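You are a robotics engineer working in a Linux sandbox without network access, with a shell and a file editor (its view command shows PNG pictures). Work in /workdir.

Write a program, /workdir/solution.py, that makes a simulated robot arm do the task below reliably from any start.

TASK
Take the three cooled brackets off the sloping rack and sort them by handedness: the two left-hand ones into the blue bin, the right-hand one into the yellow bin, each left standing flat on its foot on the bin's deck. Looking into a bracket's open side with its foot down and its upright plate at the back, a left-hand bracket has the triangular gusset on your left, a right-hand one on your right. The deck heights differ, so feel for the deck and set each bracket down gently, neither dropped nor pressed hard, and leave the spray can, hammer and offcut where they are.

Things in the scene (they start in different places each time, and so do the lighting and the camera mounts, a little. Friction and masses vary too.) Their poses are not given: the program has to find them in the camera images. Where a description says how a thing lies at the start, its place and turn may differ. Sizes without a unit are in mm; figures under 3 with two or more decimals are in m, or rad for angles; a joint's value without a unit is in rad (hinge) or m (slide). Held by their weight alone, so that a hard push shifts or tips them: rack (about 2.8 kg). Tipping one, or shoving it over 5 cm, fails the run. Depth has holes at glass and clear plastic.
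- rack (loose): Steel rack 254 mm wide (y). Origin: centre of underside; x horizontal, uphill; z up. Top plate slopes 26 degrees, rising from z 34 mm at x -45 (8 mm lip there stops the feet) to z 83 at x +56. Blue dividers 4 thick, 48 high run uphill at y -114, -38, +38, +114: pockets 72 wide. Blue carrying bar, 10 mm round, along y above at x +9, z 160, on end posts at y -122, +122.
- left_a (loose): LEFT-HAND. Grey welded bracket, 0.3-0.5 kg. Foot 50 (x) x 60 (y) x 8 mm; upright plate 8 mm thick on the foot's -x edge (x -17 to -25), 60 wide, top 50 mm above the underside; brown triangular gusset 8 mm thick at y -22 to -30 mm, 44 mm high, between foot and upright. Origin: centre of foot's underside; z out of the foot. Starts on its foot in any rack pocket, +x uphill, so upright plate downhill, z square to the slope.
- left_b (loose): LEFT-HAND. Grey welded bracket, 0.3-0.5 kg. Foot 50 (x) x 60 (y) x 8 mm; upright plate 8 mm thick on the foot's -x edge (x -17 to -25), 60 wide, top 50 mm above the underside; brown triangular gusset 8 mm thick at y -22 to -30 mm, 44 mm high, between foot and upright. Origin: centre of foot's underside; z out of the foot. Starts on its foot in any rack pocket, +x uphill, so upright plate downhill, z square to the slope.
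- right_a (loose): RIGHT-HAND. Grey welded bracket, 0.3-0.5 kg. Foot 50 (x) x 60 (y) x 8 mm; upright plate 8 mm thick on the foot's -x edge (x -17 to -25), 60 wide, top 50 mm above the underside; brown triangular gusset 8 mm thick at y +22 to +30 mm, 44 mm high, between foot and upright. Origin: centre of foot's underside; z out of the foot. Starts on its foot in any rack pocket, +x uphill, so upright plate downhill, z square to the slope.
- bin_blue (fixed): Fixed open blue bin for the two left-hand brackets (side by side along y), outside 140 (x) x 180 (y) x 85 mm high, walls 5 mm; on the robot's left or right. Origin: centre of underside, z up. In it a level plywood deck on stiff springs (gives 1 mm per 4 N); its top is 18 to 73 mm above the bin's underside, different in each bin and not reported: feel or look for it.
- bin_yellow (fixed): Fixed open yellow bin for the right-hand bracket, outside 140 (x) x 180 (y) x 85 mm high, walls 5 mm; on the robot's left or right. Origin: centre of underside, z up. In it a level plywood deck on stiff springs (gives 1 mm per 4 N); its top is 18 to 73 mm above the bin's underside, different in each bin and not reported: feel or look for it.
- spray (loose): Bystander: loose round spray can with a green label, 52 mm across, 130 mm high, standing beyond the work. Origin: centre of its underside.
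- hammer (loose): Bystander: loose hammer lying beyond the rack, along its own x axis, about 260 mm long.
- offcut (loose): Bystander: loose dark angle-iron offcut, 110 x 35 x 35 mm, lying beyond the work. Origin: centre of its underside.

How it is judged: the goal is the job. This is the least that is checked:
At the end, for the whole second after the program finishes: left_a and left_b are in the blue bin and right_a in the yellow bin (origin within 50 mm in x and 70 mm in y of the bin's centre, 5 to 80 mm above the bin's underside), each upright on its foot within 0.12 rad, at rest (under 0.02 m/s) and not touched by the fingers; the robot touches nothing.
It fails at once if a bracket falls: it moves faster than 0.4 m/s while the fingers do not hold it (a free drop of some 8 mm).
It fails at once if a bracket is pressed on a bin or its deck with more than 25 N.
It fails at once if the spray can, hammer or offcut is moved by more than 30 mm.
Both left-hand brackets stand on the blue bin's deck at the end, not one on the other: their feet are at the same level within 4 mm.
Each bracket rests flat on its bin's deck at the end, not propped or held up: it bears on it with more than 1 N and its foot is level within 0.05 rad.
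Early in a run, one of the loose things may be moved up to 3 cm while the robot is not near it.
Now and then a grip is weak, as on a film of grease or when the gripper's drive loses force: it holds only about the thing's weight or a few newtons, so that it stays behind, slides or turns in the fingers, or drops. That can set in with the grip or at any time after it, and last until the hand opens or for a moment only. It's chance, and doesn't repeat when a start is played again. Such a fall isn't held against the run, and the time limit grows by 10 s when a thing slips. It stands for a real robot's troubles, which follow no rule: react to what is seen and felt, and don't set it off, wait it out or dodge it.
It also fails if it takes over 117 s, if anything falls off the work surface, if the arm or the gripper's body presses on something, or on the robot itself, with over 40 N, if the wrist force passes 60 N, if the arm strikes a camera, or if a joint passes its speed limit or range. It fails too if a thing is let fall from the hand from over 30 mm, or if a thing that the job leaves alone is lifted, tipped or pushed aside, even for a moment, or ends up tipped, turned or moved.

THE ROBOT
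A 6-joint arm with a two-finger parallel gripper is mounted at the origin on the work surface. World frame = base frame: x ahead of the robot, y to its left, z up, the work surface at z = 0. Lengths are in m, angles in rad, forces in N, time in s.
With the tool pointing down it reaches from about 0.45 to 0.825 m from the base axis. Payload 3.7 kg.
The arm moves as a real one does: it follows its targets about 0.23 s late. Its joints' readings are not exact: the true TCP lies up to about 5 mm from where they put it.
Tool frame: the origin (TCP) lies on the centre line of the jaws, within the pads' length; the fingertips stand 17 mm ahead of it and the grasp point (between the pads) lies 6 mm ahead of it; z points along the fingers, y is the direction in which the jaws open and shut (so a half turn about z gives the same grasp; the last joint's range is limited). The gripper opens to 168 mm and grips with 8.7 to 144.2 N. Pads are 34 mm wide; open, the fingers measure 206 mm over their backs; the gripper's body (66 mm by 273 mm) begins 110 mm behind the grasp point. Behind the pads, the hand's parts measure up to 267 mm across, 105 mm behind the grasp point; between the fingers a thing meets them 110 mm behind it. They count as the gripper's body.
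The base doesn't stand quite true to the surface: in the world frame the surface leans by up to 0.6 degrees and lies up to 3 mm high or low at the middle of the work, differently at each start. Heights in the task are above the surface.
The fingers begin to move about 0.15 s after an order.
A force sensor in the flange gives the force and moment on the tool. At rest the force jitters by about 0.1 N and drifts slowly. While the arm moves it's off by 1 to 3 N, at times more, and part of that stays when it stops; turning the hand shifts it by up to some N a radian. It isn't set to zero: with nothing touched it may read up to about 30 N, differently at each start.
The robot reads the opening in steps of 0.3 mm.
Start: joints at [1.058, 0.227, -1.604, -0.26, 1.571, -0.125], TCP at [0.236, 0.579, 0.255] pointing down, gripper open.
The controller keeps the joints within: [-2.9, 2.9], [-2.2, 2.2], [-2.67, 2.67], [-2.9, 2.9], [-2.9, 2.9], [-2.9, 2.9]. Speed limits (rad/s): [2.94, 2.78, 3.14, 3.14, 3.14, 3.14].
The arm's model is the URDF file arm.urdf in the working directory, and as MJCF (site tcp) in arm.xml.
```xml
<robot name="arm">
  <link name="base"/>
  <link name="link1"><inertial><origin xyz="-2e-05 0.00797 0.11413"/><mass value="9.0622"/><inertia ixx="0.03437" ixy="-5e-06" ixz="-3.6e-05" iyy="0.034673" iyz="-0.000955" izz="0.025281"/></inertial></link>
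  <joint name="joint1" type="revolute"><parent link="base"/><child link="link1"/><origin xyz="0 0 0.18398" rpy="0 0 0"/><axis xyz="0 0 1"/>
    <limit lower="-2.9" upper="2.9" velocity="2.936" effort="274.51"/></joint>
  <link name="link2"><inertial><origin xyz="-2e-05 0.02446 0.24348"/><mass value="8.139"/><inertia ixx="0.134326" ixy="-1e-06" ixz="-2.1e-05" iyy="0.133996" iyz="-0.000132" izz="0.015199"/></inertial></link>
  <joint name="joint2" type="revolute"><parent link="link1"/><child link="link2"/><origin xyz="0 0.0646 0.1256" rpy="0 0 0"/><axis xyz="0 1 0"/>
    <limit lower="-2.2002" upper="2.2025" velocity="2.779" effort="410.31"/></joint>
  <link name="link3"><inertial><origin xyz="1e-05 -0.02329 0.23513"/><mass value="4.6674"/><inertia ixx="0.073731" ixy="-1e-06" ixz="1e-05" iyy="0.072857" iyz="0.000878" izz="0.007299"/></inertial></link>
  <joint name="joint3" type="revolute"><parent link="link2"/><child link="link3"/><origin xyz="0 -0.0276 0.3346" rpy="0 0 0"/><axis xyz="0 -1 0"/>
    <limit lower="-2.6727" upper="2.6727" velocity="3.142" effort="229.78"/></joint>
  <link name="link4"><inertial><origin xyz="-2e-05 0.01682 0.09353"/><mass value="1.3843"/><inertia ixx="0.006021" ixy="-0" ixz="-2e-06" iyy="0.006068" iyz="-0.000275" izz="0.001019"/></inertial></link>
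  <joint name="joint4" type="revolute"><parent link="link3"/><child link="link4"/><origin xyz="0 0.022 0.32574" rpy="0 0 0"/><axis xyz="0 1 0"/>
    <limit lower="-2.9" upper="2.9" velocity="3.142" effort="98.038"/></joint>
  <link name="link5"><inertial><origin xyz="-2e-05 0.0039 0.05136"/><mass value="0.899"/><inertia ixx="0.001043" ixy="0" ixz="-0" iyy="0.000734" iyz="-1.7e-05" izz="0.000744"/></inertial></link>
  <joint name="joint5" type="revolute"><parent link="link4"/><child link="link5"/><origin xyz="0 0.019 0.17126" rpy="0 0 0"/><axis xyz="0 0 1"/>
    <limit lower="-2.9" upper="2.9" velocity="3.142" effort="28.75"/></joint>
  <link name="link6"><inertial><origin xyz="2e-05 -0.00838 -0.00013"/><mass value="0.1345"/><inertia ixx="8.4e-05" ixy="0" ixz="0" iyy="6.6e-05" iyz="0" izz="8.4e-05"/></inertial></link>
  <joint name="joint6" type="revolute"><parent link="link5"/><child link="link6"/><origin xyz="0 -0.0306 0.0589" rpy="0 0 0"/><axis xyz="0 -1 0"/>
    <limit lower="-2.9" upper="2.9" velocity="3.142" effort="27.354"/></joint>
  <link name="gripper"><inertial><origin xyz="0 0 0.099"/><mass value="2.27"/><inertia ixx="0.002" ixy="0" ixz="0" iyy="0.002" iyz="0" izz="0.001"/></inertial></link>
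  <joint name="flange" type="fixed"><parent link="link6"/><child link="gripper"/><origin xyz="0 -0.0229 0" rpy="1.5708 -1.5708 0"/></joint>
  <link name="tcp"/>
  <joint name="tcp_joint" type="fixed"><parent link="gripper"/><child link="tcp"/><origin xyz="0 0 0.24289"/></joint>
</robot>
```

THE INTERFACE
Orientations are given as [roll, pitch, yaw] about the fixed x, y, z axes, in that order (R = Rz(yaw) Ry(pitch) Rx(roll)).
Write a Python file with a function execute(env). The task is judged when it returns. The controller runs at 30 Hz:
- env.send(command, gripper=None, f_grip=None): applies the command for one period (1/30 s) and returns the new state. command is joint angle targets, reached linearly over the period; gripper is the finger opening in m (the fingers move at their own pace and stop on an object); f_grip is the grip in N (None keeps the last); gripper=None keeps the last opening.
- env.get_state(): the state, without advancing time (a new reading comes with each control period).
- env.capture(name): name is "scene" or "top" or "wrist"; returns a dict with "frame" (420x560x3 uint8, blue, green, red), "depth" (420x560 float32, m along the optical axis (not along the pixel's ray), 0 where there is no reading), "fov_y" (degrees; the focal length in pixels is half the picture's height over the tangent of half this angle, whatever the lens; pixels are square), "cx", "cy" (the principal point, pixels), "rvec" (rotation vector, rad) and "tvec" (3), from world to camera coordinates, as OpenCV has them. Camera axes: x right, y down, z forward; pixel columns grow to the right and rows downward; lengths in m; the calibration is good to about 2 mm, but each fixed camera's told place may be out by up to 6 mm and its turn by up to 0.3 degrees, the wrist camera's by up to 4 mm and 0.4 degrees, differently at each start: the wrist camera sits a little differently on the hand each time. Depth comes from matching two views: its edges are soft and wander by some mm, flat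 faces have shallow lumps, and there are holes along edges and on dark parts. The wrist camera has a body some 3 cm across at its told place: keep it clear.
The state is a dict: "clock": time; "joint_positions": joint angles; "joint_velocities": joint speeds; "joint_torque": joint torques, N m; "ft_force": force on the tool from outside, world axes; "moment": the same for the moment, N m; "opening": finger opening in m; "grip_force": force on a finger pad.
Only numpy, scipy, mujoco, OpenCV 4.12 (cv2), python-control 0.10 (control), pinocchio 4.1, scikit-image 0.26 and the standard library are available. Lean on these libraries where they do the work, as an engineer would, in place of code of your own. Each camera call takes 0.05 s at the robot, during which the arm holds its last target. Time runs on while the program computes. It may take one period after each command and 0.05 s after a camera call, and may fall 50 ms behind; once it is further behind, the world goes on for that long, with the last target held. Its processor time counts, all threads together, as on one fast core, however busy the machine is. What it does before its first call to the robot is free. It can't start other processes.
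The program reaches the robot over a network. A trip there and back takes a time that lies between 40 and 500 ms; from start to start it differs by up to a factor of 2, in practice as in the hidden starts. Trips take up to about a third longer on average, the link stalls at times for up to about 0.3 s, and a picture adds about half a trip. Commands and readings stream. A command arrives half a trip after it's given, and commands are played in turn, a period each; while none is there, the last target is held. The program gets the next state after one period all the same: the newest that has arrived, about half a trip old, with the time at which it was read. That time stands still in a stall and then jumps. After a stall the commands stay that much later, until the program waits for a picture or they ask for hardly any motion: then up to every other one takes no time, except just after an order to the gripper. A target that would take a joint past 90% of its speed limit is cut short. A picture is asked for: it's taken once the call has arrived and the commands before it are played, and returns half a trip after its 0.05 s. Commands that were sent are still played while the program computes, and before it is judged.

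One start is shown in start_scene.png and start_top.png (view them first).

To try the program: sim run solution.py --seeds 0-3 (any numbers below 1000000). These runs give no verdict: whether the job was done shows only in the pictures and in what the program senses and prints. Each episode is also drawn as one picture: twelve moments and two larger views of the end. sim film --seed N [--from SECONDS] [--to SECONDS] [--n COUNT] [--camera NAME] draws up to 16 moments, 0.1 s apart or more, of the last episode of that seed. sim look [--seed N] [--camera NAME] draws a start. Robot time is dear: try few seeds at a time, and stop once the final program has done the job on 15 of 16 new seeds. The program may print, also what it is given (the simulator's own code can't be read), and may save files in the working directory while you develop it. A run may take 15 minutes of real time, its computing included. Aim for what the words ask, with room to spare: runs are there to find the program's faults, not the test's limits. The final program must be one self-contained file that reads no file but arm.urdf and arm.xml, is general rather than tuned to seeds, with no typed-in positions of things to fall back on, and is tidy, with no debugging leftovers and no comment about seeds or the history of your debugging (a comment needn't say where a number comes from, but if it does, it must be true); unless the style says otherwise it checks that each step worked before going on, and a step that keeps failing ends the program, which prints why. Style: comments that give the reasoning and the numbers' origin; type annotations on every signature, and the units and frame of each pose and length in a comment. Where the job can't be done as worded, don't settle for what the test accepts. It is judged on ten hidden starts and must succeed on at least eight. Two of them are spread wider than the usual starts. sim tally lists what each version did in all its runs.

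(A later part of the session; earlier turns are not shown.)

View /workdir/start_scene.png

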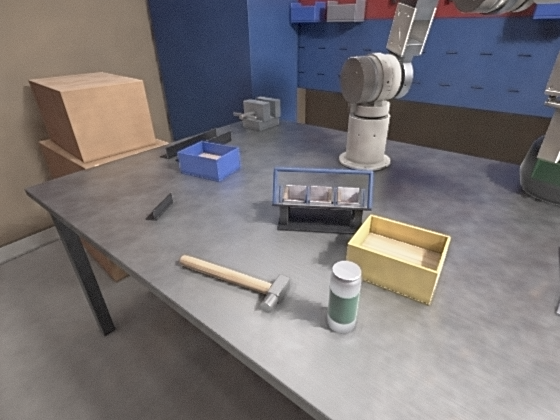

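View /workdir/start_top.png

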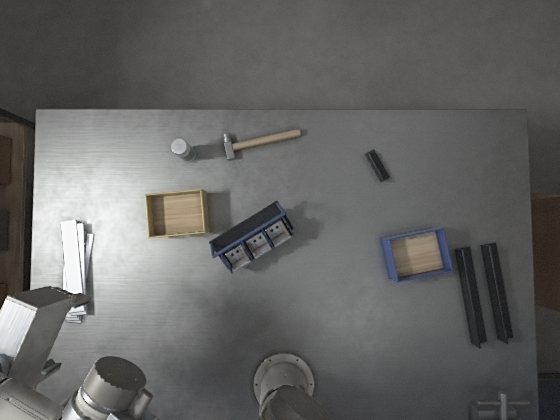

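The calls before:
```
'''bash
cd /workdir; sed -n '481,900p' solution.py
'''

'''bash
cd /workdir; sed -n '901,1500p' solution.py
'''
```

```text
        pixel = (apply(inv(view.camera) @ T, MIDDLE)[2] / view.focal) ** 2  # m^2
        core = apply(T, shape.core)
        return Fit(T, on.mean() * len(points) * pixel, 1 - on.sum() / max(inside.sum(), 1),
                   np.mean(view.sees_through(core) | (core[:, 2] < floor - 0.003)))

    few, many = thin(points, 150), thin(points, 900)
    rough = align(shape, view, few, np.array(starts), np.geomspace(0.020, 0.004, 9))
    rough = sorted(rough, key=lambda T: -rate(T, few).score)[:5] + [starts[0]]  # it may be right already
    fine = align(shape, view, many, np.array(rough), np.geomspace(0.005, 0.002, 10))
    return max((rate(T, many) for T in fine), key=lambda fit: fit.score)


def clumps(points: Array) -> list[Array]:
    """World points (m) split into groups that lie over 1 cm apart in plan, the largest first."""
    if len(points) == 0:
        return []
    cells = ((points - points.min(axis=0))[:, :2] / 0.003).astype(int)
    counts = np.zeros(cells.max(axis=0) + 1, int)
    np.add.at(counts, tuple(cells.T), 1)
    # A 3 mm cell holds some 8 points; fewer than 3 are specks along edges.
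    labels = ndimage.label(ndimage.maximum_filter(counts >= 3, 4))[0][tuple(cells.T)]
    return [points[labels == label] for label in np.argsort(-np.bincount(labels))[:4]
            if label > 0 and np.sum(labels == label) > 200]


# Starts for a bracket in an unknown attitude: each of the 24 ways to lie square
# on a surface, at three headings, so that none of these is over 15 degrees off.
ATTITUDES = [pose(rz=yaw) @ pin.SE3(R, np.zeros(3)).homogeneous @ pose(-MIDDLE)
             for R in Rotation.create_group("O").as_matrix() for yaw in np.radians((0, 30, 60))]


# -------------------------------------------------------------------- the arm

class Kinematics:
    """The arm's model, kept to the branch it starts in (elbow up, wrist outwards)."""
    # Joint bounds, rad. The elbow stops 0.012 short of its range; the others keep
    # the wrist from folding onto the forearm and away from its singularity.
    LOW = np.array([-2.0, -0.8, -2.66, -2.25, 0.45, -2.85])
    HIGH = np.array([2.0, 1.7, -0.35, 1.0, 2.7, 2.85])

    def __init__(self) -> None:
        self.model = pin.buildModelFromUrdf("arm.urdf")
        self.data = self.model.createData()
        self.tcp = self.model.getFrameId("tcp")

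    def forward(self, q: Array) -> Array:
        """Tool pose at joint angles q (rad)."""
        pin.framesForwardKinematics(self.model, self.data, q)
        return self.data.oMf[self.tcp].homogeneous

    def wrist(self, q: Array) -> Array:
        """World position (m) of joint 4, the lowest part of the arm behind the hand."""
        pin.forwardKinematics(self.model, self.data, q)
        return self.data.oMi[4].translation.copy()

    def solve(self, tool: Array, seed: Array | None = None, slack: float = 0.0) -> Array | None:
        """Joint angles (rad) for a tool pose, at most `slack` (rad) outside the bounds, or None."""
        if seed is None:
            bearing = np.arctan2(tool[1, 3], tool[0, 3]) - 0.15  # the arm's sideways offset
            seed = np.array([bearing, 0.3, -2.0, -0.73, np.pi / 2,
                             bearing - yaw_of(upright_hand(tool, 0))])
        q, target = seed.copy(), pin.SE3(tool)
        for _ in range(20):
            self.forward(q)
            error = pin.log6(self.data.oMf[self.tcp].actInv(target)).vector
            if error @ error < 1e-10:
                q[5] = (q[5] + np.pi) % (2 * np.pi) - np.pi
                return q if np.all(q > self.LOW - slack) and np.all(q < self.HIGH + slack) else None
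            jacobian = pin.computeFrameJacobian(self.model, self.data, q, self.tcp)
            step = np.linalg.solve(jacobian.T @ jacobian + 1e-6 * np.eye(6), jacobian.T @ error)
            q += step / max(1.0, np.abs(step).max() / 0.5)
        return None

    def reaches(self, tools: Sequence[Array]) -> bool:
        """Whether the tool can pass through these poses in turn."""
        previous = None
        for tool in tools:
            q = self.solve(tool, previous)
            if q is None or (previous is not None and abs(q[5] - previous[5]) > 2):
                return False
            # Joint 4's housing and the base column, 0.4 m high, take some 0.12 m between them.
            x, y, z = self.wrist(q)
            if np.hypot(x, y) < 0.15 and z < 0.45:
                return False
            previous = q
        return True


class Arm:
    """Streams smooth motions and keeps the newest state."""
    JOINT_SPEED = 1.7  # rad/s, about 60% of the lowest limit
    RAMP = np.hanning(15)[1:-1] / np.hanning(15).sum()  # rounds starts and corners over 0.43 s

    def __init__(self, env: Any, kinematics: Kinematics) -> None:
        self.env, self.kin = env, kinematics
        self.state = env.get_state()
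        self.q = np.array(self.state["joint_positions"], float)  # the last target, rad
        self.home = self.target  # the tool pose at the start, clear of the top camera's view
        self.opening = float(self.state["opening"])  # the last order to the fingers, m
        self.force = PINCH_FORCE

    @property
    def target(self) -> Array:
        """The tool pose last commanded."""
        return self.kin.forward(self.q)

    @property
    def tool(self) -> Array:
        """The tool pose last read."""
        return self.kin.forward(np.array(self.state["joint_positions"], float))

    def step(self, q: Array) -> None:
        self.q = q
        self.state = self.env.send(q, gripper=self.opening, f_grip=self.force)

    def wait(self, done: Callable[[], bool], limit: float) -> bool:
        """Hold still until done() or for `limit` (s); whether it came true."""
        for _ in range(round(limit / DT)):
            if done():
                return True
            self.step(self.q)
        return done()

    def pause(self, seconds: float) -> None:
        self.wait(lambda: False, seconds)

    def settle(self) -> None:
        """Wait until the readings show the tool within 0.7 mm of its target."""
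        goal = self.target[:3, 3]
        self.wait(lambda: np.linalg.norm(self.tool[:3, 3] - goal) < 0.0007, 1.3)

    def mean_force(self) -> Array:
        """The wrist force (N, world axes), averaged over five periods."""
        readings = []
        for _ in range(5):
            self.step(self.q)
            readings.append(self.state["ft_force"])
        return np.mean(readings, axis=0)

    def follow(self, legs: Sequence[tuple[Array, float]],
               stop: Callable[[], bool] = lambda: False) -> bool:
        """Move straight through (tool pose, speed in m/s) legs; False if stop() cut it short."""
        path, times, start = [self.q], [0.0], self.target
        for goal, speed in legs:
            length = np.linalg.norm(goal[:3, 3] - start[:3, 3])
            turn = np.linalg.norm(pin.log3(start[:3, :3].T @ goal[:3, :3]))
            count = int(max(length / 0.01, turn / 0.05)) + 1
            for i in range(1, count + 1):
                # The ends are within the bounds; where the way between grazes one, it is bent.
                q = self.kin.solve(blend(start, goal, i / count), path[-1], slack=0.03)
                if q is None or np.abs(q - path[-1]).max() > 0.5:
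                    raise Failure("a motion leaves the arm's reach")
                times.append(times[-1] + max(length / count / speed, 1e-4,
                                             np.abs(q - path[-1]).max() / self.JOINT_SPEED))
                path.append(np.clip(q, self.kin.LOW, self.kin.HIGH))
            start = goal
        ticks = np.arange(1 - len(self.RAMP), times[-1] / DT + len(self.RAMP)) * DT
        targets = [np.convolve(np.interp(ticks, times, joint), self.RAMP, "valid")
                   for joint in np.array(path).T]
        for q in np.array(targets).T:
            if stop():
                return False
            self.step(q)
        return True

    def swing(self, goal: Array, speed: float) -> list[tuple[Array, float]]:
        """Legs at `speed` (m/s) for a long move to a tool pose, to be made above everything.

        They follow the joint-space line, which passes round the base and turns the
        last joint the way its range allows, but at an evenly changing height.
        """
        end = self.kin.solve(goal)
        if end is None:
            raise Failure("a place is out of the arm's reach")
        z = self.target[2, 3]
        return [(at_height(self.kin.forward(self.q + s * (end - self.q)), z + s * (goal[2, 3] - z)), speed)
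                for s in np.linspace(0, 1, 9)[1:]]

    def bumped(self, limit: float) -> Callable[[], bool]:
        """A test for the wrist force having changed by `limit` (N) from what it is now."""
        before = np.array(self.state["ft_force"])
        return lambda: bool(np.linalg.norm(self.state["ft_force"] - before) > limit)

    def holds(self) -> bool:
        """Whether the shut fingers stand apart by more than half a plate's thickness."""
        return self.state["opening"] > 0.004


class WristCamera:
    """Wrist pictures, corrected so that the fingers appear where they really are."""
    # Tool frame, m: a finger's side face and the shoulder behind its pad, as
    # this camera showed them on average over differently mounted starts.
    FINGER_SIDE_X, PAD_SHOULDER_Z = 0.0155, -0.0452

    def __init__(self, arm: Arm) -> None:
        """Calibrates; the arm must be at rest with nothing between its open fingers."""
        self.arm = arm
        view, tool = View(arm.env.capture("wrist")), arm.tool
        x, y, z = apply(inv(tool), view.points).T
        half = arm.state["opening"] / 2
        pad = (z > -0.035) & (z < 0)
        dy = np.mean([np.median(y[pad & (np.abs(x) < 0.009) & (np.abs(side * y - half) < 0.008)])
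                      for side in (-1, 1)])
        out = np.abs(y - dy) - half  # distance behind a pad's face
        dx = np.median(x[pad & (out > 0.003) & (out < 0.015) & (np.abs(x - 0.017) < 0.009)])
        dz = np.median(z[(out > 0.002) & (out < 0.006) & (np.abs(x - dx + 0.014) < 0.008)
                         & (np.abs(z - self.PAD_SHOULDER_Z) < 0.010)])
        error = np.array([dx - self.FINGER_SIDE_X, dy, dz - self.PAD_SHOULDER_Z])
        if not np.linalg.norm(error) < 0.010:
            raise Failure("the wrist camera does not show the fingers where they belong")
        told = inv(tool) @ view.camera
        self.mount = moved(told, -error)  # the camera's pose in the tool frame
        self.correction = inv(told) @ self.mount

    def look(self) -> tuple[View, Array]:
        """A view without the hand's own points, and the tool pose it was taken at."""
        self.arm.pause(0.3)  # the arm is 0.23 s behind its targets
        view = View(self.arm.env.capture("wrist"), self.correction)
        self.arm.step(self.arm.q)
        tool = view.camera @ inv(self.mount)
        x, y, z = apply(inv(tool), view.points).T
        out = np.abs(y) - self.arm.state["opening"] / 2
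        fingers = (np.abs(x) < 0.021) & (out > -0.001) & (out < 0.024) & (z < 0.021)
        view.points = view.points[~fingers & (z > -0.045)]
        return view, tool


# --------------------------------------------------------------------- grasps

@dataclass
class Grasp:
    """A way to take a bracket. All in the bracket frame."""
    tool: Array  # tool pose while the fingers close
    opening: float  # m, on the way in
    width: float  # m, once the part sits square between the pads
    rock: float  # rad about y that the bracket must turn to sit square
    pinch: Array  # the middle of the gripped patch, m
    cost: float

    @property
    def held(self) -> Array:
        """The bracket's pose in the tool frame once it sits square."""
        return inv(self.tool) @ about(self.pinch, pose(ry=self.rock))


def make_grasp(shape: BracketShape, gripped: Array, turn: Array, tip: Sequence[float],
               rock: float, cost: float) -> Grasp | None:
    """A grasp with tool orientation `turn` and the fingertips at `tip` (m), if it is sound.

    `gripped` marks the solid points that the pads may touch. The hand is then leant
    by `rock` (rad) against the part. All in the bracket frame.
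    """
    square = pose(tip) @ turn @ pose((0, 0, -0.017))

    def between_pads(tool: Array) -> Array:
        local = apply(inv(tool), shape.solid[gripped])
        return local[(np.abs(local[:, 0]) < 0.017) & (local[:, 2] < 0.017)]

    patch = between_pads(square)
    if len(patch) < 400:  # a patch of about 3 cm^2 on an 8 mm plate
        return None
    pinch = apply(square, patch.mean(axis=0) * (1, 0, 1))
    tool = about(pinch, pose(ry=rock)) @ square
    span = between_pads(tool)[:, 1]
    tool = tool @ pose((0, (span.max() + span.min()) / 2, 0))
    grasp = Grasp(tool, np.ptp(span) + 2 * JAW_GAP, np.ptp(patch[:, 1]), rock, pinch, cost)
    others = apply(inv(tool), shape.solid[~gripped])
    room = min(distance(finger_boxes(opening), others).min(initial=0.008)
               for opening in (grasp.opening, np.ptp(span)))
    # Less than 8 mm to the gusset or foot, or less than 10 cm^2 of grip, is second best.
    grasp.cost += 40 * (0.008 - room) + 0.3 * max(0, 1 - len(patch) / 1300)
    return grasp if room > 0.0035 else None


def list_grasps(hand: int) -> list[list[Grasp]]:
    """All grasps of a bracket, in groups of one tool orientation, the best first in each.

    Costs rise with the rock and the slant (rad), and from one kind to the next.
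    """
    shape = SHAPES[hand]
    on_plate, on_foot = (part.distance(shape.solid) < 1e-4 for part in (PLATE, FOOT))
    whole = np.ones_like(on_plate)
    pinch = hand_down((0, 0, 0), np.pi / 2)  # the jaws along x
    sideways = -hand * np.array([-0.008, -0.002, 0.004, 0.010, 0.016])  # y, m: away from the gusset
    groups = []
    # On the upright plate: the usual grasp. Square to the rack's slope it is out of reach
    # when the rack is near the base, so it also comes with the hand more upright, the
    # bracket rocking square as it lifts. Well aslant, it rights a bracket on its side.
    for slant in np.radians([0] + [side * angle for angle in (10, 20, 32, 38, 45, 55, 75, 90) for side in (-1, 1)]):
        for rock in np.radians((0, 5, 10, 14, 18, 22, 25, 28, 31) if abs(slant) < 0.4 else (0,)):
            groups.append([make_grasp(shape, on_plate, pose(rx=slant) @ pinch, (-0.021, y, z), rock,
                                      rock + 1.5 * abs(slant))
                           for y in sideways for z in np.arange(0.017, 0.038, 0.004)])
    # On the foot: moves a bracket that lies on its back, or rolls it onto its side.
    for slant in np.radians((0, -20, 20, -38, 38, -45, 45)):
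        groups.append([make_grasp(shape, on_foot, SWAP @ pose(rx=slant) @ pinch, (x, y, 0.004), 0, 1.0 + abs(slant))
                       for y in sideways for x in (-0.004, 0.004, 0.010)])
    # Across the width, along the plate or the foot: fits where jaws along x have no room.
    for slant, tip in ((0, (-0.013, 0, 0.020)), (np.pi / 2, (-0.005, 0, 0.012))):
        groups.append([make_grasp(shape, whole, pose(ry=slant) @ hand_down((0, 0, 0), 0), tip, 0, 1.6)])
    # Over the gusset, on the plate's back and the foot's edge: moves one that lies gusset up.
    for slant in np.radians((70, 90, 110)):
        groups.append([make_grasp(shape, whole, pose(rx=-hand * slant) @ pinch, (0, 0, 0.008), 0, 2.5)])
    groups = [sorted(filter(None, group), key=lambda g: g.cost) for group in groups if any(group)]
    # A half turn of the hand gives the same grasp with the camera on the other side.
    return groups + [[replace(g, tool=g.tool @ pose(rz=np.pi)) for g in group] for group in groups]


GRASPS = {hand: list_grasps(hand) for hand in (LEFT, RIGHT)}


def clearance(tool: Array, opening: float, obstacles: Array) -> float:
    """Least distance (m) from the hand at a tool pose and opening (m) to world points (m)."""
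    return float(distance(hand_boxes(opening), apply(inv(tool), obstacles)).min(initial=1.0))


def lowest(tool: Array, opening: float) -> float:
    """World height (m) of the hand's lowest corner at a tool pose and opening (m)."""
    up = tool[2, :3]
    return tool[2, 3] + min(np.minimum(up * box.low, up * box.high).sum() for box in hand_boxes(opening))


# -------------------------------------------------------------------- the job

class Job:
    """What is known of the scene, and the steps of the work."""

    def __init__(self, env: Any) -> None:
        self.kin = Kinematics()
        self.arm = Arm(env, self.kin)
        top = View(env.capture("top"), edges=True)
        self.camera = WristCamera(self.arm)
        self.first_heights = HeightMap(top)
        self.rack = self.first_heights.match(rack_template, 0.14, 1)[0]
        self.bins = find_bins(top, self.first_heights, self.rack)
        self.brackets: list[Bracket] = []
        # Whatever else stands on the surface, as world points (m).
        others = self.first_heights.points_above(0.02)
        for place in (self.rack, *(b.pose for b in self.bins.values())):
            others = others[Box((-0.09, -0.145, 0), (0.09, 0.145, 0.2)).distance(apply(inv(place), others)) > 0]
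        self.bystanders = others

    def say(self, text: str) -> None:
        print(f"[{self.arm.state['clock']:5.1f} s] {text}")

    # ---- looking

    def look_at(self, point: Array, z: float, heading: float) -> tuple[View, Array]:
        """Look down on a world point (m) from TCP height z (m), the camera at `heading` (rad).

        The camera sits 85 mm to that side of the tool, and the hand stays well
        over to the other so that the fingers do not hide the point.
        """
        arm = self.arm
        for turn, aside in itertools.product((0, 0.5, -0.5, 1.0, -1.0, np.pi), (0.065, 0.04)):
            goal = hand_down((point[0], point[1], z), heading + turn) @ pose((-aside, 0, 0))
            if self.kin.reaches([goal]):
                arm.follow(arm.swing(goal, 0.45))
                return self.camera.look()
        raise Failure(f"the place x {point[0]:.2f}, y {point[1]:.2f} m is out of the arm's reach")

    def on_rack(self, bracket: Bracket) -> bool:
        x, y, z = apply(inv(self.rack) @ bracket.pose, MIDDLE)
        return abs(x) < 0.07 and abs(y) < 0.13 and z > 0.04

    def find_rack(self, z: float) -> View | None:
        """Look at the whole rack from TCP height z (m) and refit it; the view if that worked."""
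        view, _ = self.look_at(self.rack[:3, 3], z, yaw_of(self.rack) + np.pi / 2)
        return view if self.refit_rack(view, 0.045) else None  # it may have been shifted by 3 cm

    def refit_rack(self, view: View, spread: float) -> bool:
        """Refit the rack, with what lies on it; it may be up to `spread` (m) from where it was."""
        points = view.near(self.rack[:3, 3], 0.16 + spread)
        points = points[points[:, 2] > 0.02]
        local = apply(inv(self.rack), points)
        keep = (np.abs(local[:, 0]) < 0.07 + spread) & (np.abs(local[:, 1]) < 0.13 + spread)
        for b in self.bins.values():
            keep &= Box((-0.075, -0.095, 0), (0.075, 0.095, 0.1)).distance(apply(inv(b.pose), points)) > 0
        points, guess = points[keep], self.rack
        bar = points[points[:, 2] > 0.148]
        if spread > 0.02 and len(bar) > 200:
            # Nothing else is as high as the bar; its two ends fix the rack's place.
            axis = np.linalg.svd(bar[:, :2] - bar[:, :2].mean(axis=0), full_matrices=False)[2][0]
            axis *= np.sign(axis @ guess[:2, 1])
            turned = pose(rz=np.arctan2(-axis[0], axis[1]))
            x, y, _ = apply(inv(turned), bar).T
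            ends = np.percentile(y, (0.5, 99.5))
            middle = ends.mean() if np.ptp(ends) > 0.235 else (inv(turned) @ guess)[1, 3]
            guess = turned @ pose((np.median(x) - 0.009, middle, 0))
        # Brackets are not in the model, so only the blue parts and the ramp's bare top count.
        bare = apply(inv(guess), points)[:, 0] > 0.025
        fitted, share = fit_boxes(RACK_BOXES, view, points[bare | (view.blueness(points) > 0.15)],
                                  guess, (0.005, 0.002))
        if share > 0.6:
            for bracket in filter(self.on_rack, self.brackets):
                bracket.pose = fitted @ inv(self.rack) @ bracket.pose
            self.rack = fitted
        return share > 0.6

    def refit_bin(self, view: View, b: Bin) -> bool:
        """Refit a bin to its walls and measure the height of its deck."""
        points = view.near(b.pose[:3, 3], 0.14)
        local = apply(inv(b.pose), points)
        inner = local[(np.abs(local[:, 0]) < 0.05) & (np.abs(local[:, 1]) < 0.07) & (local[:, 2] < RIM_Z)]
        if len(inner) < 500:
            return False
        # The deck is the lowest large surface inside.
        rough = np.percentile(inner[:, 2], 15)
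        deck = b.pose[2, 3] + np.median(inner[np.abs(inner[:, 2] - rough) < 0.003, 2])  # world z
        walls = (distance(BIN_BOXES, local) < 0.018) & (points[:, 2] > deck + 0.005)
        # A face could be taken for either side of a 5 mm wall. So its points are moved
        # away from the camera into the wall's middle plane, and that plane is fitted.
        away = np.sign(local - apply(inv(b.pose), view.camera[:3, 3])) * (1, 1, 0)
        middles = apply(b.pose, local + 0.0025 * away * (local[:, 2:] < RIM_Z - 0.004))
        fitted, share = fit_boxes(bin_walls(0), view, middles[walls], b.pose, (0.008, 0.002))
        if share > 0.5:
            b.pose, b.deck = fitted, deck - fitted[2, 3]
        return share > 0.5

    def loose_points(self, view: View, centre: Array, radius: float, wanted: Bracket | None) -> Array:
```

```text
        """World points (m) within `radius` (m) of `centre` that are nothing known but `wanted`."""
        points = view.near(centre, radius)
        points = points[view.over_table(points) > 0.004]
        local = apply(inv(self.rack), points)
        under_ramp = Box((-0.050, -0.130, 0), (0.060, 0.130, 0.09)).distance(local) < 0
        under_ramp &= apply(inv(RAMP), local)[:, 2] < 0
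        points = points[(distance(RACK_BOXES, local) > 0.0035) & ~under_ramp]
        for b in self.bins.values():
            if np.linalg.norm(b.pose[:2, 3] - centre[:2]) < radius + 0.12:
                filled = BIN_BOXES + [Box((-0.07, -0.09, 0), (0.07, 0.09, b.deck))]
                points = points[distance(filled, apply(inv(b.pose), points)) > 0.0035]
        for other in self.brackets:
            if other is not wanted:
                points = points[SHAPES[other.hand].distance(apply(inv(other.pose), points)) > 0.004]
        return points

    def floor_under(self, point: Array, view: View) -> float:
        """World height (m) of the deck or the table beneath a world point (m)."""
        for b in self.bins.values():
            if np.all(np.abs(apply(inv(b.pose), point)[:2]) < (0.055, 0.075)):
                return b.pose[2, 3] + b.deck
        return point[2] - float(view.over_table(point))

    def fit_near(self, view: View, hand: int, guess: Array, wanted: Bracket | None) -> Fit:
        """Fit a bracket that is within a centimetre or so of the pose `guess`."""
        points = self.loose_points(view, apply(guess, MIDDLE), 0.07, wanted)
        points = points[ENVELOPE.distance(apply(inv(guess), points)) < 0.012]
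        return fit_bracket(hand, view, points, [guess])

    def survey(self) -> None:
        """Find the rack closely, and each bracket's pose and handedness."""
        for attempt in range(3):
            view = self.find_rack(SURVEY_Z + 0.02 * attempt)
            if view is None:
                continue
            found = []
            for y in POCKETS:
                seat = self.rack @ RAMP @ pose((0.025, y, 0))
                fits = {hand: self.fit_near(view, hand, seat, None) for hand in (LEFT, RIGHT)}
                hand = max(fits, key=lambda h: fits[h].score)
                if fits[hand].good:
                    found.append(Bracket(hand, fits[hand].pose))
            if sorted(b.hand for b in found) == [LEFT, LEFT, RIGHT]:
                self.brackets = found
                return
        raise Failure("the rack does not show two left-hand brackets and one right-hand one")

    def refit_near(self, view: View, centre: Array) -> None:
        """Refit the rack and the bins where they are close to a world point (m) in view."""
        if np.linalg.norm(centre[:2] - self.rack[:2, 3]) < 0.22:
            self.refit_rack(view, 0.01)
        for b in self.bins.values():
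            if np.linalg.norm(centre[:2] - b.pose[:2, 3]) < 0.16:
                self.refit_bin(view, b)

    def refit_bracket(self, view: View, bracket: Bracket) -> bool:
        """Refit a bracket; whether it is seen about where it was."""
        fit = self.fit_near(view, bracket.hand, bracket.pose, bracket)
        if fit.good:
            bracket.pose = fit.pose
        return fit.good

    def search(self, bracket: Bracket, centre: Array, z: float) -> View | None:
        """Look for a bracket round a world point (m) from TCP height z (m); the view if found."""
        view, _ = self.look_at(centre, z, np.arctan2(centre[1], centre[0]) + np.pi / 2)
        self.refit_near(view, centre)
        for other in self.brackets:  # the fall may have nudged them
            if other is not bracket and np.linalg.norm(other.pose[:2, 3] - centre[:2]) < 0.12:
                self.refit_bracket(view, other)
        for clump in clumps(self.loose_points(view, centre, 0.16, bracket)):
            if np.ptp(clump, axis=0).max() > 0.12:  # a bracket's diagonal is 93 mm
                continue
            middle = clump.mean(axis=0) - (0, 0, 0.008)  # the camera sees the upper side only
            fit = fit_bracket(bracket.hand, view, clump, [moved(T, middle) for T in ATTITUDES],
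                              self.floor_under(middle, view))
            if fit.good:
                bracket.pose = fit.pose
                return view
        return None

    def new_things(self, centre: Array) -> list[Array]:
        """World positions (m) of things the first top picture lacks, those nearest `centre` (m) first."""
        arm = self.arm
        arm.follow(arm.swing(arm.home, 0.45))
        arm.pause(0.3)
        heights = HeightMap(View(arm.env.capture("top"), edges=True))
        labels, count = ndimage.label(heights.grid - ndimage.maximum_filter(self.first_heights.grid, 3) > 0.012)
        spots = [heights.xy[labels == i + 1] for i in range(count)]
        places = [np.r_[spot.mean(axis=0), 0] for spot in spots if 8 < len(spot) < 250]  # 2 to 60 cm^2
        known = [(apply(b.pose, MIDDLE), 0.03) for b in self.brackets if b.placed] + [(arm.home[:3, 3], 0.2)]
        places = [p for p in places if all(np.linalg.norm((p - at)[:2]) > reach for at, reach in known)]
        return sorted(places, key=lambda p: np.linalg.norm(p - centre))[:3]

    def locate(self, bracket: Bracket, lost: bool) -> View:
        """Measure a bracket's pose from close by; `lost` if it may be far from its last one."""
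        def close_look() -> View | None:
            view, _ = self.look_at(apply(bracket.pose, MIDDLE), LOOK_Z, yaw_of(bracket.pose) + np.pi / 2)
            if not self.on_rack(bracket):
                self.refit_near(view, apply(bracket.pose, MIDDLE))
            elif not self.refit_rack(view, 0.01):
                return None
            return view if self.refit_bracket(view, bracket) else None

        if not lost:
            view = close_look()
            if view is None and self.on_rack(bracket) and self.find_rack(SURVEY_Z):
                view = close_look()
            if view is not None:
                return view
        centre = apply(bracket.pose, MIDDLE)

        def places() -> Iterator[Array]:
            yield centre
            yield from self.new_things(centre)
            yield self.rack[:3, 3]

        for place in places():
            if self.search(bracket, place, SURVEY_Z):
                view = self.search(bracket, apply(bracket.pose, MIDDLE), LOOK_Z)
                if view:
                    return view
        raise Failure("cannot find the bracket")

    # ---- planning

    def obstacles(self, centre: Array, wanted: Bracket) -> Array:
        """World points (m) of all things but `wanted` that a hand at `centre` (m) could meet."""
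        points = np.vstack([self.bystanders, apply(self.rack, RACK_POINTS),
                            *(apply(b.pose, BIN_POINTS) for b in self.bins.values()),
                            *(apply(b.pose, SHAPES[b.hand].solid[::7]) for b in self.brackets if b is not wanted)])
        # Low things matter to the fingers only, high ones to the wide body too.
        reach = np.where(points[:, 2] > centre[2] + 0.02, 0.25, 0.11)
        return points[np.linalg.norm(points[:, :2] - centre[:2], axis=1) < reach]

    def workable(self, tool: Array) -> bool:
        """Whether a tool pose is in reach, at most 60 degrees aslant, with the arm above all things."""
        q = self.kin.solve(tool) if tool[2, 2] < -0.5 else None
        if q is None:
            return False
        wrist = self.kin.wrist(q)  # its housing is some 0.05 m in radius
        return wrist[2] > (0.23 if np.linalg.norm(wrist[:2] - self.rack[:2, 3]) < 0.22 else 0.15)

    def can_release(self, tool: Array, opening: float, floor: float) -> bool:
        """Whether the hand can come down to a tool pose over a floor (world z, m), open (m) and leave."""
        return (lowest(tool, opening) > floor + 0.0015 and self.workable(tool)
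                and self.kin.reaches([at_height(tool, CARRY_Z), tool, *self.way_out(tool)]))

    def plan_place(self, bracket: Bracket, held: Array, width: float) -> Array | None:
        """The bracket's best pose on its deck, given its pose in the tool frame and grip width (m)."""
        b, opening = self.bins[bracket.hand], width + 2 * JAW_GAP
        if held[2, 2] > -0.5:  # the hand would lie more than 60 degrees aslant
            return None
        obstacles = self.obstacles(apply(b.pose, np.array([0, 0, b.deck + 0.02])), bracket)
        # The first left-hand bracket leaves room for the second; the camera, which is
        # mostly on the +y side, then sees both.
        slots = (SLOT_Y, -SLOT_Y) if bracket.hand == LEFT else (0, SLOT_Y, -SLOT_Y)
        options = []
        for (rank, y), x, yaw in itertools.product(enumerate(slots), (0.005, 0, -0.015, 0.020),
                                                   (0, np.pi, np.pi / 2, -np.pi / 2)):
            place = b.pose @ pose((x, y, b.deck), rz=yaw)
            tool = place @ inv(held)
            q = self.kin.solve(tool)
            if q is not None:
                cost = 0.1 * rank + 5 * abs(x - 0.005) + 0.3 * abs(np.sin(yaw)) + 0.1 * abs(q[5] - self.arm.q[5])
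                options.append((cost, place, tool))
        column = Box(ENVELOPE.low, (0.025, 0.030, 0.3))  # what the bracket sweeps on its way down
        best, best_room = None, 0.004
        for _, place, tool in sorted(options, key=lambda option: option[0]):
            room = column.distance(apply(inv(place), obstacles)).min()
            if room > best_room:
                room = min(room, clearance(tool, opening, obstacles))
            if room > best_room and self.can_release(tool, opening, place[2, 3]):
                best, best_room = place, room
                if room > 0.010:
                    break
        return best

    @staticmethod
    def way_out(tool: Array) -> list[Array]:
        """Tool poses that draw the open fingers off the part at `tool` and rise above all things."""
        back = tool @ pose((0, 0, -0.045))  # the pads overlap the part by up to 35 mm
        return [back, upright_hand(back, LOOK_Z)]

    def lift_path(self, bracket: Bracket, grasp: Grasp) -> list[Array]:
        """Tool poses that take a gripped bracket off its support and up to carrying height."""
        tool, start = bracket.pose @ grasp.tool, apply(bracket.pose, grasp.pinch)
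        # To rock square the bracket pivots on its foot's front edge; the hand follows.
        path = [moved(tool, apply(bracket.pose @ about((0.025, 0, 0), pose(ry=angle)), grasp.pinch) - start)
                for angle in (grasp.rock / 2, grasp.rock)]
        if self.on_rack(bracket):
            # On the rack: off the slope, over the 8 mm lip, then up on the downhill side of the bar.
            normal = (self.rack @ RAMP)[:3, 2]
            uphill = max(0, apply(inv(self.rack), start)[0] + 0.055)  # of where it is when seated, m
            away = moved(tool, -(0.012 + uphill) * self.rack[:3, 0])
        else:
            normal, away = np.array([0, 0, 1.0]), tool
        path.append(moved(path[-1], 0.015 * normal))
        return path + [upright_hand(away, CARRY_Z) if tool[2, 2] < -0.85 else at_height(away, CARRY_Z)]

    def grasps(self, bracket: Bracket, obstacles: Array, floor: float) -> Iterator[Grasp]:
        """The grasps in reach and clear of world points (m) and a floor (world z, m), best first."""
        tight = []
        side = (inv(bracket.pose) @ self.arm.target)[:3, 0]  # of two equal grasps, take the lesser turn
        for group in sorted(GRASPS[bracket.hand], key=lambda g: g[0].cost - 0.02 * side @ g[0].tool[:3, 0]):
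            tool = bracket.pose @ group[0].tool
            if not self.workable(tool):
                continue
            close = obstacles[distance(hand_boxes(group[0].opening), apply(inv(tool), obstacles)) < 0.035]
            best, best_room = None, 0.003
            for grasp in group:
                tool = bracket.pose @ grasp.tool
                room = min(clearance(tool, grasp.opening, close), lowest(tool, grasp.opening) - floor + 0.001)
                if room > best_room:
                    best, best_room = grasp, room
                if room > 0.007:
                    break
            if best is not None:
                tool = bracket.pose @ best.tool
                if self.kin.reaches([*self.way_out(tool)[::-1], tool, *self.lift_path(bracket, best)]):
                    if best_room > 0.007:
                        yield best
                    else:
                        tight.append((best_room, best))
        yield from (grasp for _, grasp in sorted(tight, key=lambda entry: -entry[0]))

    def free_spots(self) -> list[Array]:
        """Up to three free spots of the table where the hand tilts with ease, as poses.

        Each comes twice, its x axis pointing from the base and towards it.
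        """
        heights = self.first_heights
        room = ndimage.distance_transform_edt(heights.grid < 0.018) * heights.CELL
        radius = np.linalg.norm(heights.xy, axis=2)
        # 75 mm is half a bracket's diagonal, and 3 cm for a thing that was shifted.
        free = (room > 0.075) & (np.abs(radius - 0.56) < 0.1) & (heights.xy[..., 0] > 0.5 * radius)
        merit = np.minimum(room, 0.16) - 0.3 * np.abs(radius - 0.56)
        spots = []
        while free.any() and len(spots) < 6:
            x, y = heights.xy[free][merit[free].argmax()]
            spots += [pose((x, y, 0), rz=np.arctan2(y, x) + turn) for turn in (0, np.pi)]
            free &= np.linalg.norm(heights.xy - (x, y), axis=2) > 0.12
        return spots

    def plan_grasp(self, bracket: Bracket, view: View) -> tuple[Grasp, Array | None]:
        """A grasp that takes the bracket to its bin (with None), or else to a better resting pose."""
        def fits_bin(grasp: Grasp) -> bool:
            return self.plan_place(bracket, grasp.held, grasp.width) is not None

        centre = apply(bracket.pose, MIDDLE)
        seen = view.near(centre, 0.07)
        floor = self.floor_under(centre, view)
        seen = seen[(ENVELOPE.distance(apply(inv(bracket.pose), seen)) > 0.005) & (seen[:, 2] > floor + 0.004)]
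        possible = []
        for grasp in self.grasps(bracket, np.vstack([self.obstacles(centre, bracket), thin(seen, 1500)]), floor):
            if fits_bin(grasp):
                return grasp, None
            possible.append(grasp)
        # From its side a bracket takes one more move to the bin, from its back two.
        for way, spot in itertools.product((ON_FOOT, *ON_SIDES, ON_BACK), self.free_spots()):
            rest = spot @ way
            around = self.obstacles(apply(rest, MIDDLE), bracket)
            for grasp in possible:
                tool = rest @ inv(grasp.held)
                if self.can_release(tool, grasp.opening, 0.0) and clearance(tool, grasp.opening, around) > 0.015:
                    if way is ON_BACK or any(map(fits_bin, self.grasps(Bracket(bracket.hand, rest), around, 0.0))):
                        return grasp, rest
                    break
        raise Failure("no grasp of the bracket is within reach and clear of other things")

    # ---- handling

    def release(self, width: float) -> None:
        """Open the fingers from a grip `width` (m) and withdraw upwards."""
        arm = self.arm
        arm.opening, arm.force = width + 2 * JAW_GAP, PINCH_FORCE
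        if not arm.wait(lambda: arm.state["opening"] > width + JAW_GAP, 2.5):
            raise Failure("the fingers do not open")
        back, above = self.way_out(arm.target)
        arm.follow([(back, 0.12), (above, 0.3)])

    def pick(self, bracket: Bracket, grasp: Grasp) -> bool:
        """Take a bracket and lift it to carrying height; False if it was left where it lay."""
        arm, tool = self.arm, bracket.pose @ grasp.tool
        back, above = self.way_out(tool)
        arm.opening, arm.force = grasp.opening, PINCH_FORCE
        arm.follow(arm.swing(above, 0.3) + [(back, 0.2)])
        if not arm.wait(lambda: abs(arm.state["opening"] - grasp.opening) < 0.002, 2.0):
            raise Failure("the fingers do not move as ordered")
        if not arm.follow([(tool, 0.06)], arm.bumped(12.0)):
            self.say("met something on the way in")
            arm.follow([(back, 0.12), (above, 0.2)])
            return False
        arm.pause(0.2)  # with the fingers' own 0.15 s, time for the arm to arrive
        arm.opening = 0.0
        arm.wait(lambda: arm.state["grip_force"] > PINCH_FORCE / 2 or not arm.holds(), 1.6)
        if not grasp.width - 0.004 < arm.state["opening"] < grasp.opening - JAW_GAP:
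            self.say(f"the fingers stopped at {arm.state['opening'] * 1000:.0f} mm, not on the bracket")
            self.release(grasp.opening - 2 * JAW_GAP)
            return False
        *slow, top = self.lift_path(bracket, grasp)
        arm.follow([(T, 0.04) for T in slow])
        # Only just clear of its seat, a fall would still be harmless: prove the grip here.
        arm.force = CARRY_FORCE
        if not arm.wait(lambda: arm.state["grip_force"] > 0.9 * CARRY_FORCE or not arm.holds(), 1.2):
            self.say(f"the grip is weak ({arm.state['grip_force']:.0f} N); putting the bracket back")
            arm.force, bumped = LIGHT_FORCE, arm.bumped(25.0)
            arm.follow([(T, 0.03) for T in (*slow[::-1], tool)], lambda: bumped() or not arm.holds())
            arm.settle()
            if arm.holds():
                self.release(grasp.opening - 2 * JAW_GAP)
                return False
        arm.follow([(top, 0.18)], lambda: not arm.holds())
        return True

    def see_held(self, bracket: Bracket, held: Array) -> tuple[View, Array | None]:
        """A view, and the bracket's pose in the tool frame, which was `held`; None if unseen."""
        view, tool = self.camera.look()
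        points = self.loose_points(view, tool[:3, 3], 0.09, bracket)
        points = points[np.linalg.norm(points - apply(tool @ held, MIDDLE), axis=1) < 0.075]
        fit = fit_bracket(bracket.hand, view, points, [tool @ held])
        if not fit.good:  # it may have slid along the pads or turned about the jaws' axis
            starts = [tool @ pose((0, 0, slide), ry=turn) @ held
                      for slide in (0, 0.012, 0.024) for turn in np.arange(-0.9, 1, 0.3)]
            fit = fit_bracket(bracket.hand, view, points, starts)
        return view, inv(tool) @ fit.pose if fit.good else None

    def feel_floor(self, expected: float, rigid: bool) -> bool:
        """Lower the hand until the floor bears the bracket; False if none is felt or it drops.

        `expected` is the TCP's world height (m) at which it should touch. The target
        leads the last reading by 4 mm at most, and by 2.5 mm from a load of 2.5 N on.
        However late the readings come, a deck of 4 N/mm is thus pressed with under
        19 N. On the `rigid` table only the arm gives, by about 1 mm per 11 N, so there
        the lead is 1.5 mm.
        """
        arm = self.arm
        arm.settle()
        free, start = arm.mean_force()[2], arm.target
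        z, bottom = start[2, 3], expected - 0.020
        for _ in range(round(20.0 / DT)):
            load, height = arm.state["ft_force"][2] - free, arm.tool[2, 3]
            if height < bottom + 0.001 or not arm.holds():
                break
            if load > 7.0:  # well above the 3 N by which the sensor errs in motion
                # Ease off to about 5 N, so that the deck neither throws nor drops it on release.
                arm.follow([(at_height(start, height + min(load - 5.0, 5.0) / DECK_STIFFNESS), 0.03)])
                return True
            lead = 0.004 if load < 2.5 and height > expected + 0.002 else 0.0025
            lead = 0.0015 if rigid else lead
            z = min(z, max(z - 0.02 * DT, height - lead, bottom))
            q = self.kin.solve(at_height(start, z), arm.q)
            if q is None:
                break
            arm.step(q)
        return False

    def set_down(self, bracket: Bracket, grasp: Grasp, rest: Array | None) -> bool:
        """Stand the gripped bracket in its bin, or else in the pose `rest`; False if it fell."""
        arm, b, held = self.arm, self.bins[bracket.hand], grasp.held

        def dropped() -> bool:
            if arm.holds():
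                bracket.pose = arm.tool @ held  # where to start looking, should it fall
            return not arm.holds()

        def plan() -> Array:
            place = self.plan_place(bracket, held, grasp.width) if rest is None else rest
            if place is None:
                raise Failure(f"no way to stand the bracket in the {b.name} bin as it is held")
            return place

        for attempt in range(MAX_TRIES):
            hover = at_height(plan() @ inv(held), CARRY_Z + 0.015 * attempt)  # a new view each time
            if dropped() or not arm.follow(arm.swing(hover, 0.35), dropped):
                return False
            view, seen = self.see_held(bracket, held)
            if dropped():
                return False
            if rest is None and not self.refit_bin(view, b):
                self.say(f"the {b.name} bin is not seen well")
                continue
            held = held if seen is None else seen
            place = plan()
            if rest is not None:
                place = moved(place, (0, 0, self.floor_under(place[:3, 3], view)))
            tool = place @ inv(held)
            # Go by sight only while the fingertips stay above a bracket on the deck: should
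            # it slide down or drop on the way, they cannot press on it. Feel from there on.
            gap = place[2, 3] + 0.051 - lowest(tool, grasp.width) if rest is None else 0
            ready = moved(tool, (0, 0, max(gap, 0.008)))
            legs = arm.swing(at_height(tool, hover[2, 3]), 0.3) + [(moved(ready, (0, 0, 0.02)), 0.2), (ready, 0.1)]
            landed = arm.follow(legs, dropped) and self.feel_floor(tool[2, 3], rest is not None)
            if dropped():
                return False
            if landed:
                _, seen = self.see_held(bracket, held)
                held = held if seen is None else seen
                bracket.pose = arm.target @ held
                sunk = apply(place, MIDDLE)[2] - apply(bracket.pose, MIDDLE)[2]
                # Tilted by 0.06 rad, one edge of the foot has under 4 mm to settle.
                if tilt_of(bracket.pose @ inv(place)) < 0.06 and abs(sunk) < 0.005:
                    self.release(grasp.width)
                    return True
            self.say("the bracket did not land flat; lifting it again")
            arm.follow([(at_height(arm.target, CARRY_Z), 0.15)], dropped)
        raise Failure("the bracket will not land flat")

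    def stands_in_bin(self, bracket: Bracket) -> bool:
        """Whether it stands flat on its deck, off the walls, with room for one still to come."""
        b = self.bins[bracket.hand]
        local = inv(b.pose) @ bracket.pose
        x, y, z = local[:3, 3]
        last = all(o.placed for o in self.brackets if o is not bracket and o.hand == bracket.hand)
        nearest = (apply(local, FOOT.fill(1.0))[:, 1] * np.sign(y)).min()  # corner to centre line, m
        return (tilt_of(local) < 0.06 and abs(z - b.deck) < 0.004 and abs(x) < 0.045 and abs(y) < 0.065
                and (last or nearest > 0))

    def sort_one(self, bracket: Bracket) -> View:
        """Bring one bracket into its bin, starting over after a slip; the view that shows it there."""
        arm, name = self.arm, "left-hand" if bracket.hand == LEFT else "right-hand"
        lost = False
        for _ in range(MAX_TRIES):
            arm.opening = 0.030  # narrow, so that the fingers are ready and hide little
            view = self.locate(bracket, lost)
            bracket.placed, lost = self.stands_in_bin(bracket), False
            if not bracket.placed:
                grasp, rest = self.plan_grasp(bracket, view)
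                if not self.pick(bracket, grasp):
                    continue
                if not self.set_down(bracket, grasp, rest):
                    self.say(f"the {name} bracket slipped out of the fingers")
                    arm.follow([(at_height(arm.target, max(arm.target[2, 3], LOOK_Z)), 0.25)])
                    lost = True
                    continue
                if rest is not None:
                    self.say(f"laid the {name} bracket on the table for a better grip")
                    continue
                view, _ = self.camera.look()
                bracket.placed = self.refit_bracket(view, bracket) and self.stands_in_bin(bracket)
            if bracket.placed:
                self.say(f"a {name} bracket stands in the {self.bins[bracket.hand].name} bin")
                return view
            self.say(f"the {name} bracket is not seen standing as it should")
        raise Failure(f"a {name} bracket is not in its bin after {MAX_TRIES} tries")

    def run(self) -> None:
        self.survey()
        for bracket in self.brackets:
            view = self.sort_one(bracket)
            for other in self.brackets:  # one that was in the bin before must still be seen standing
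                if other is not bracket and other.placed and other.hand == bracket.hand:
                    if not (self.refit_bracket(view, other) and self.stands_in_bin(other)):
                        self.sort_one(other)


def execute(env: Any) -> None:
    """Do the job; if a step keeps failing, stop and print why."""
    cv2.setNumThreads(1)  # processor time counts for all threads together
    try:
        Job(env).run()
        print("done: all three brackets are sorted")
    except Failure as failure:
        print(f"stopped: {failure}")
```

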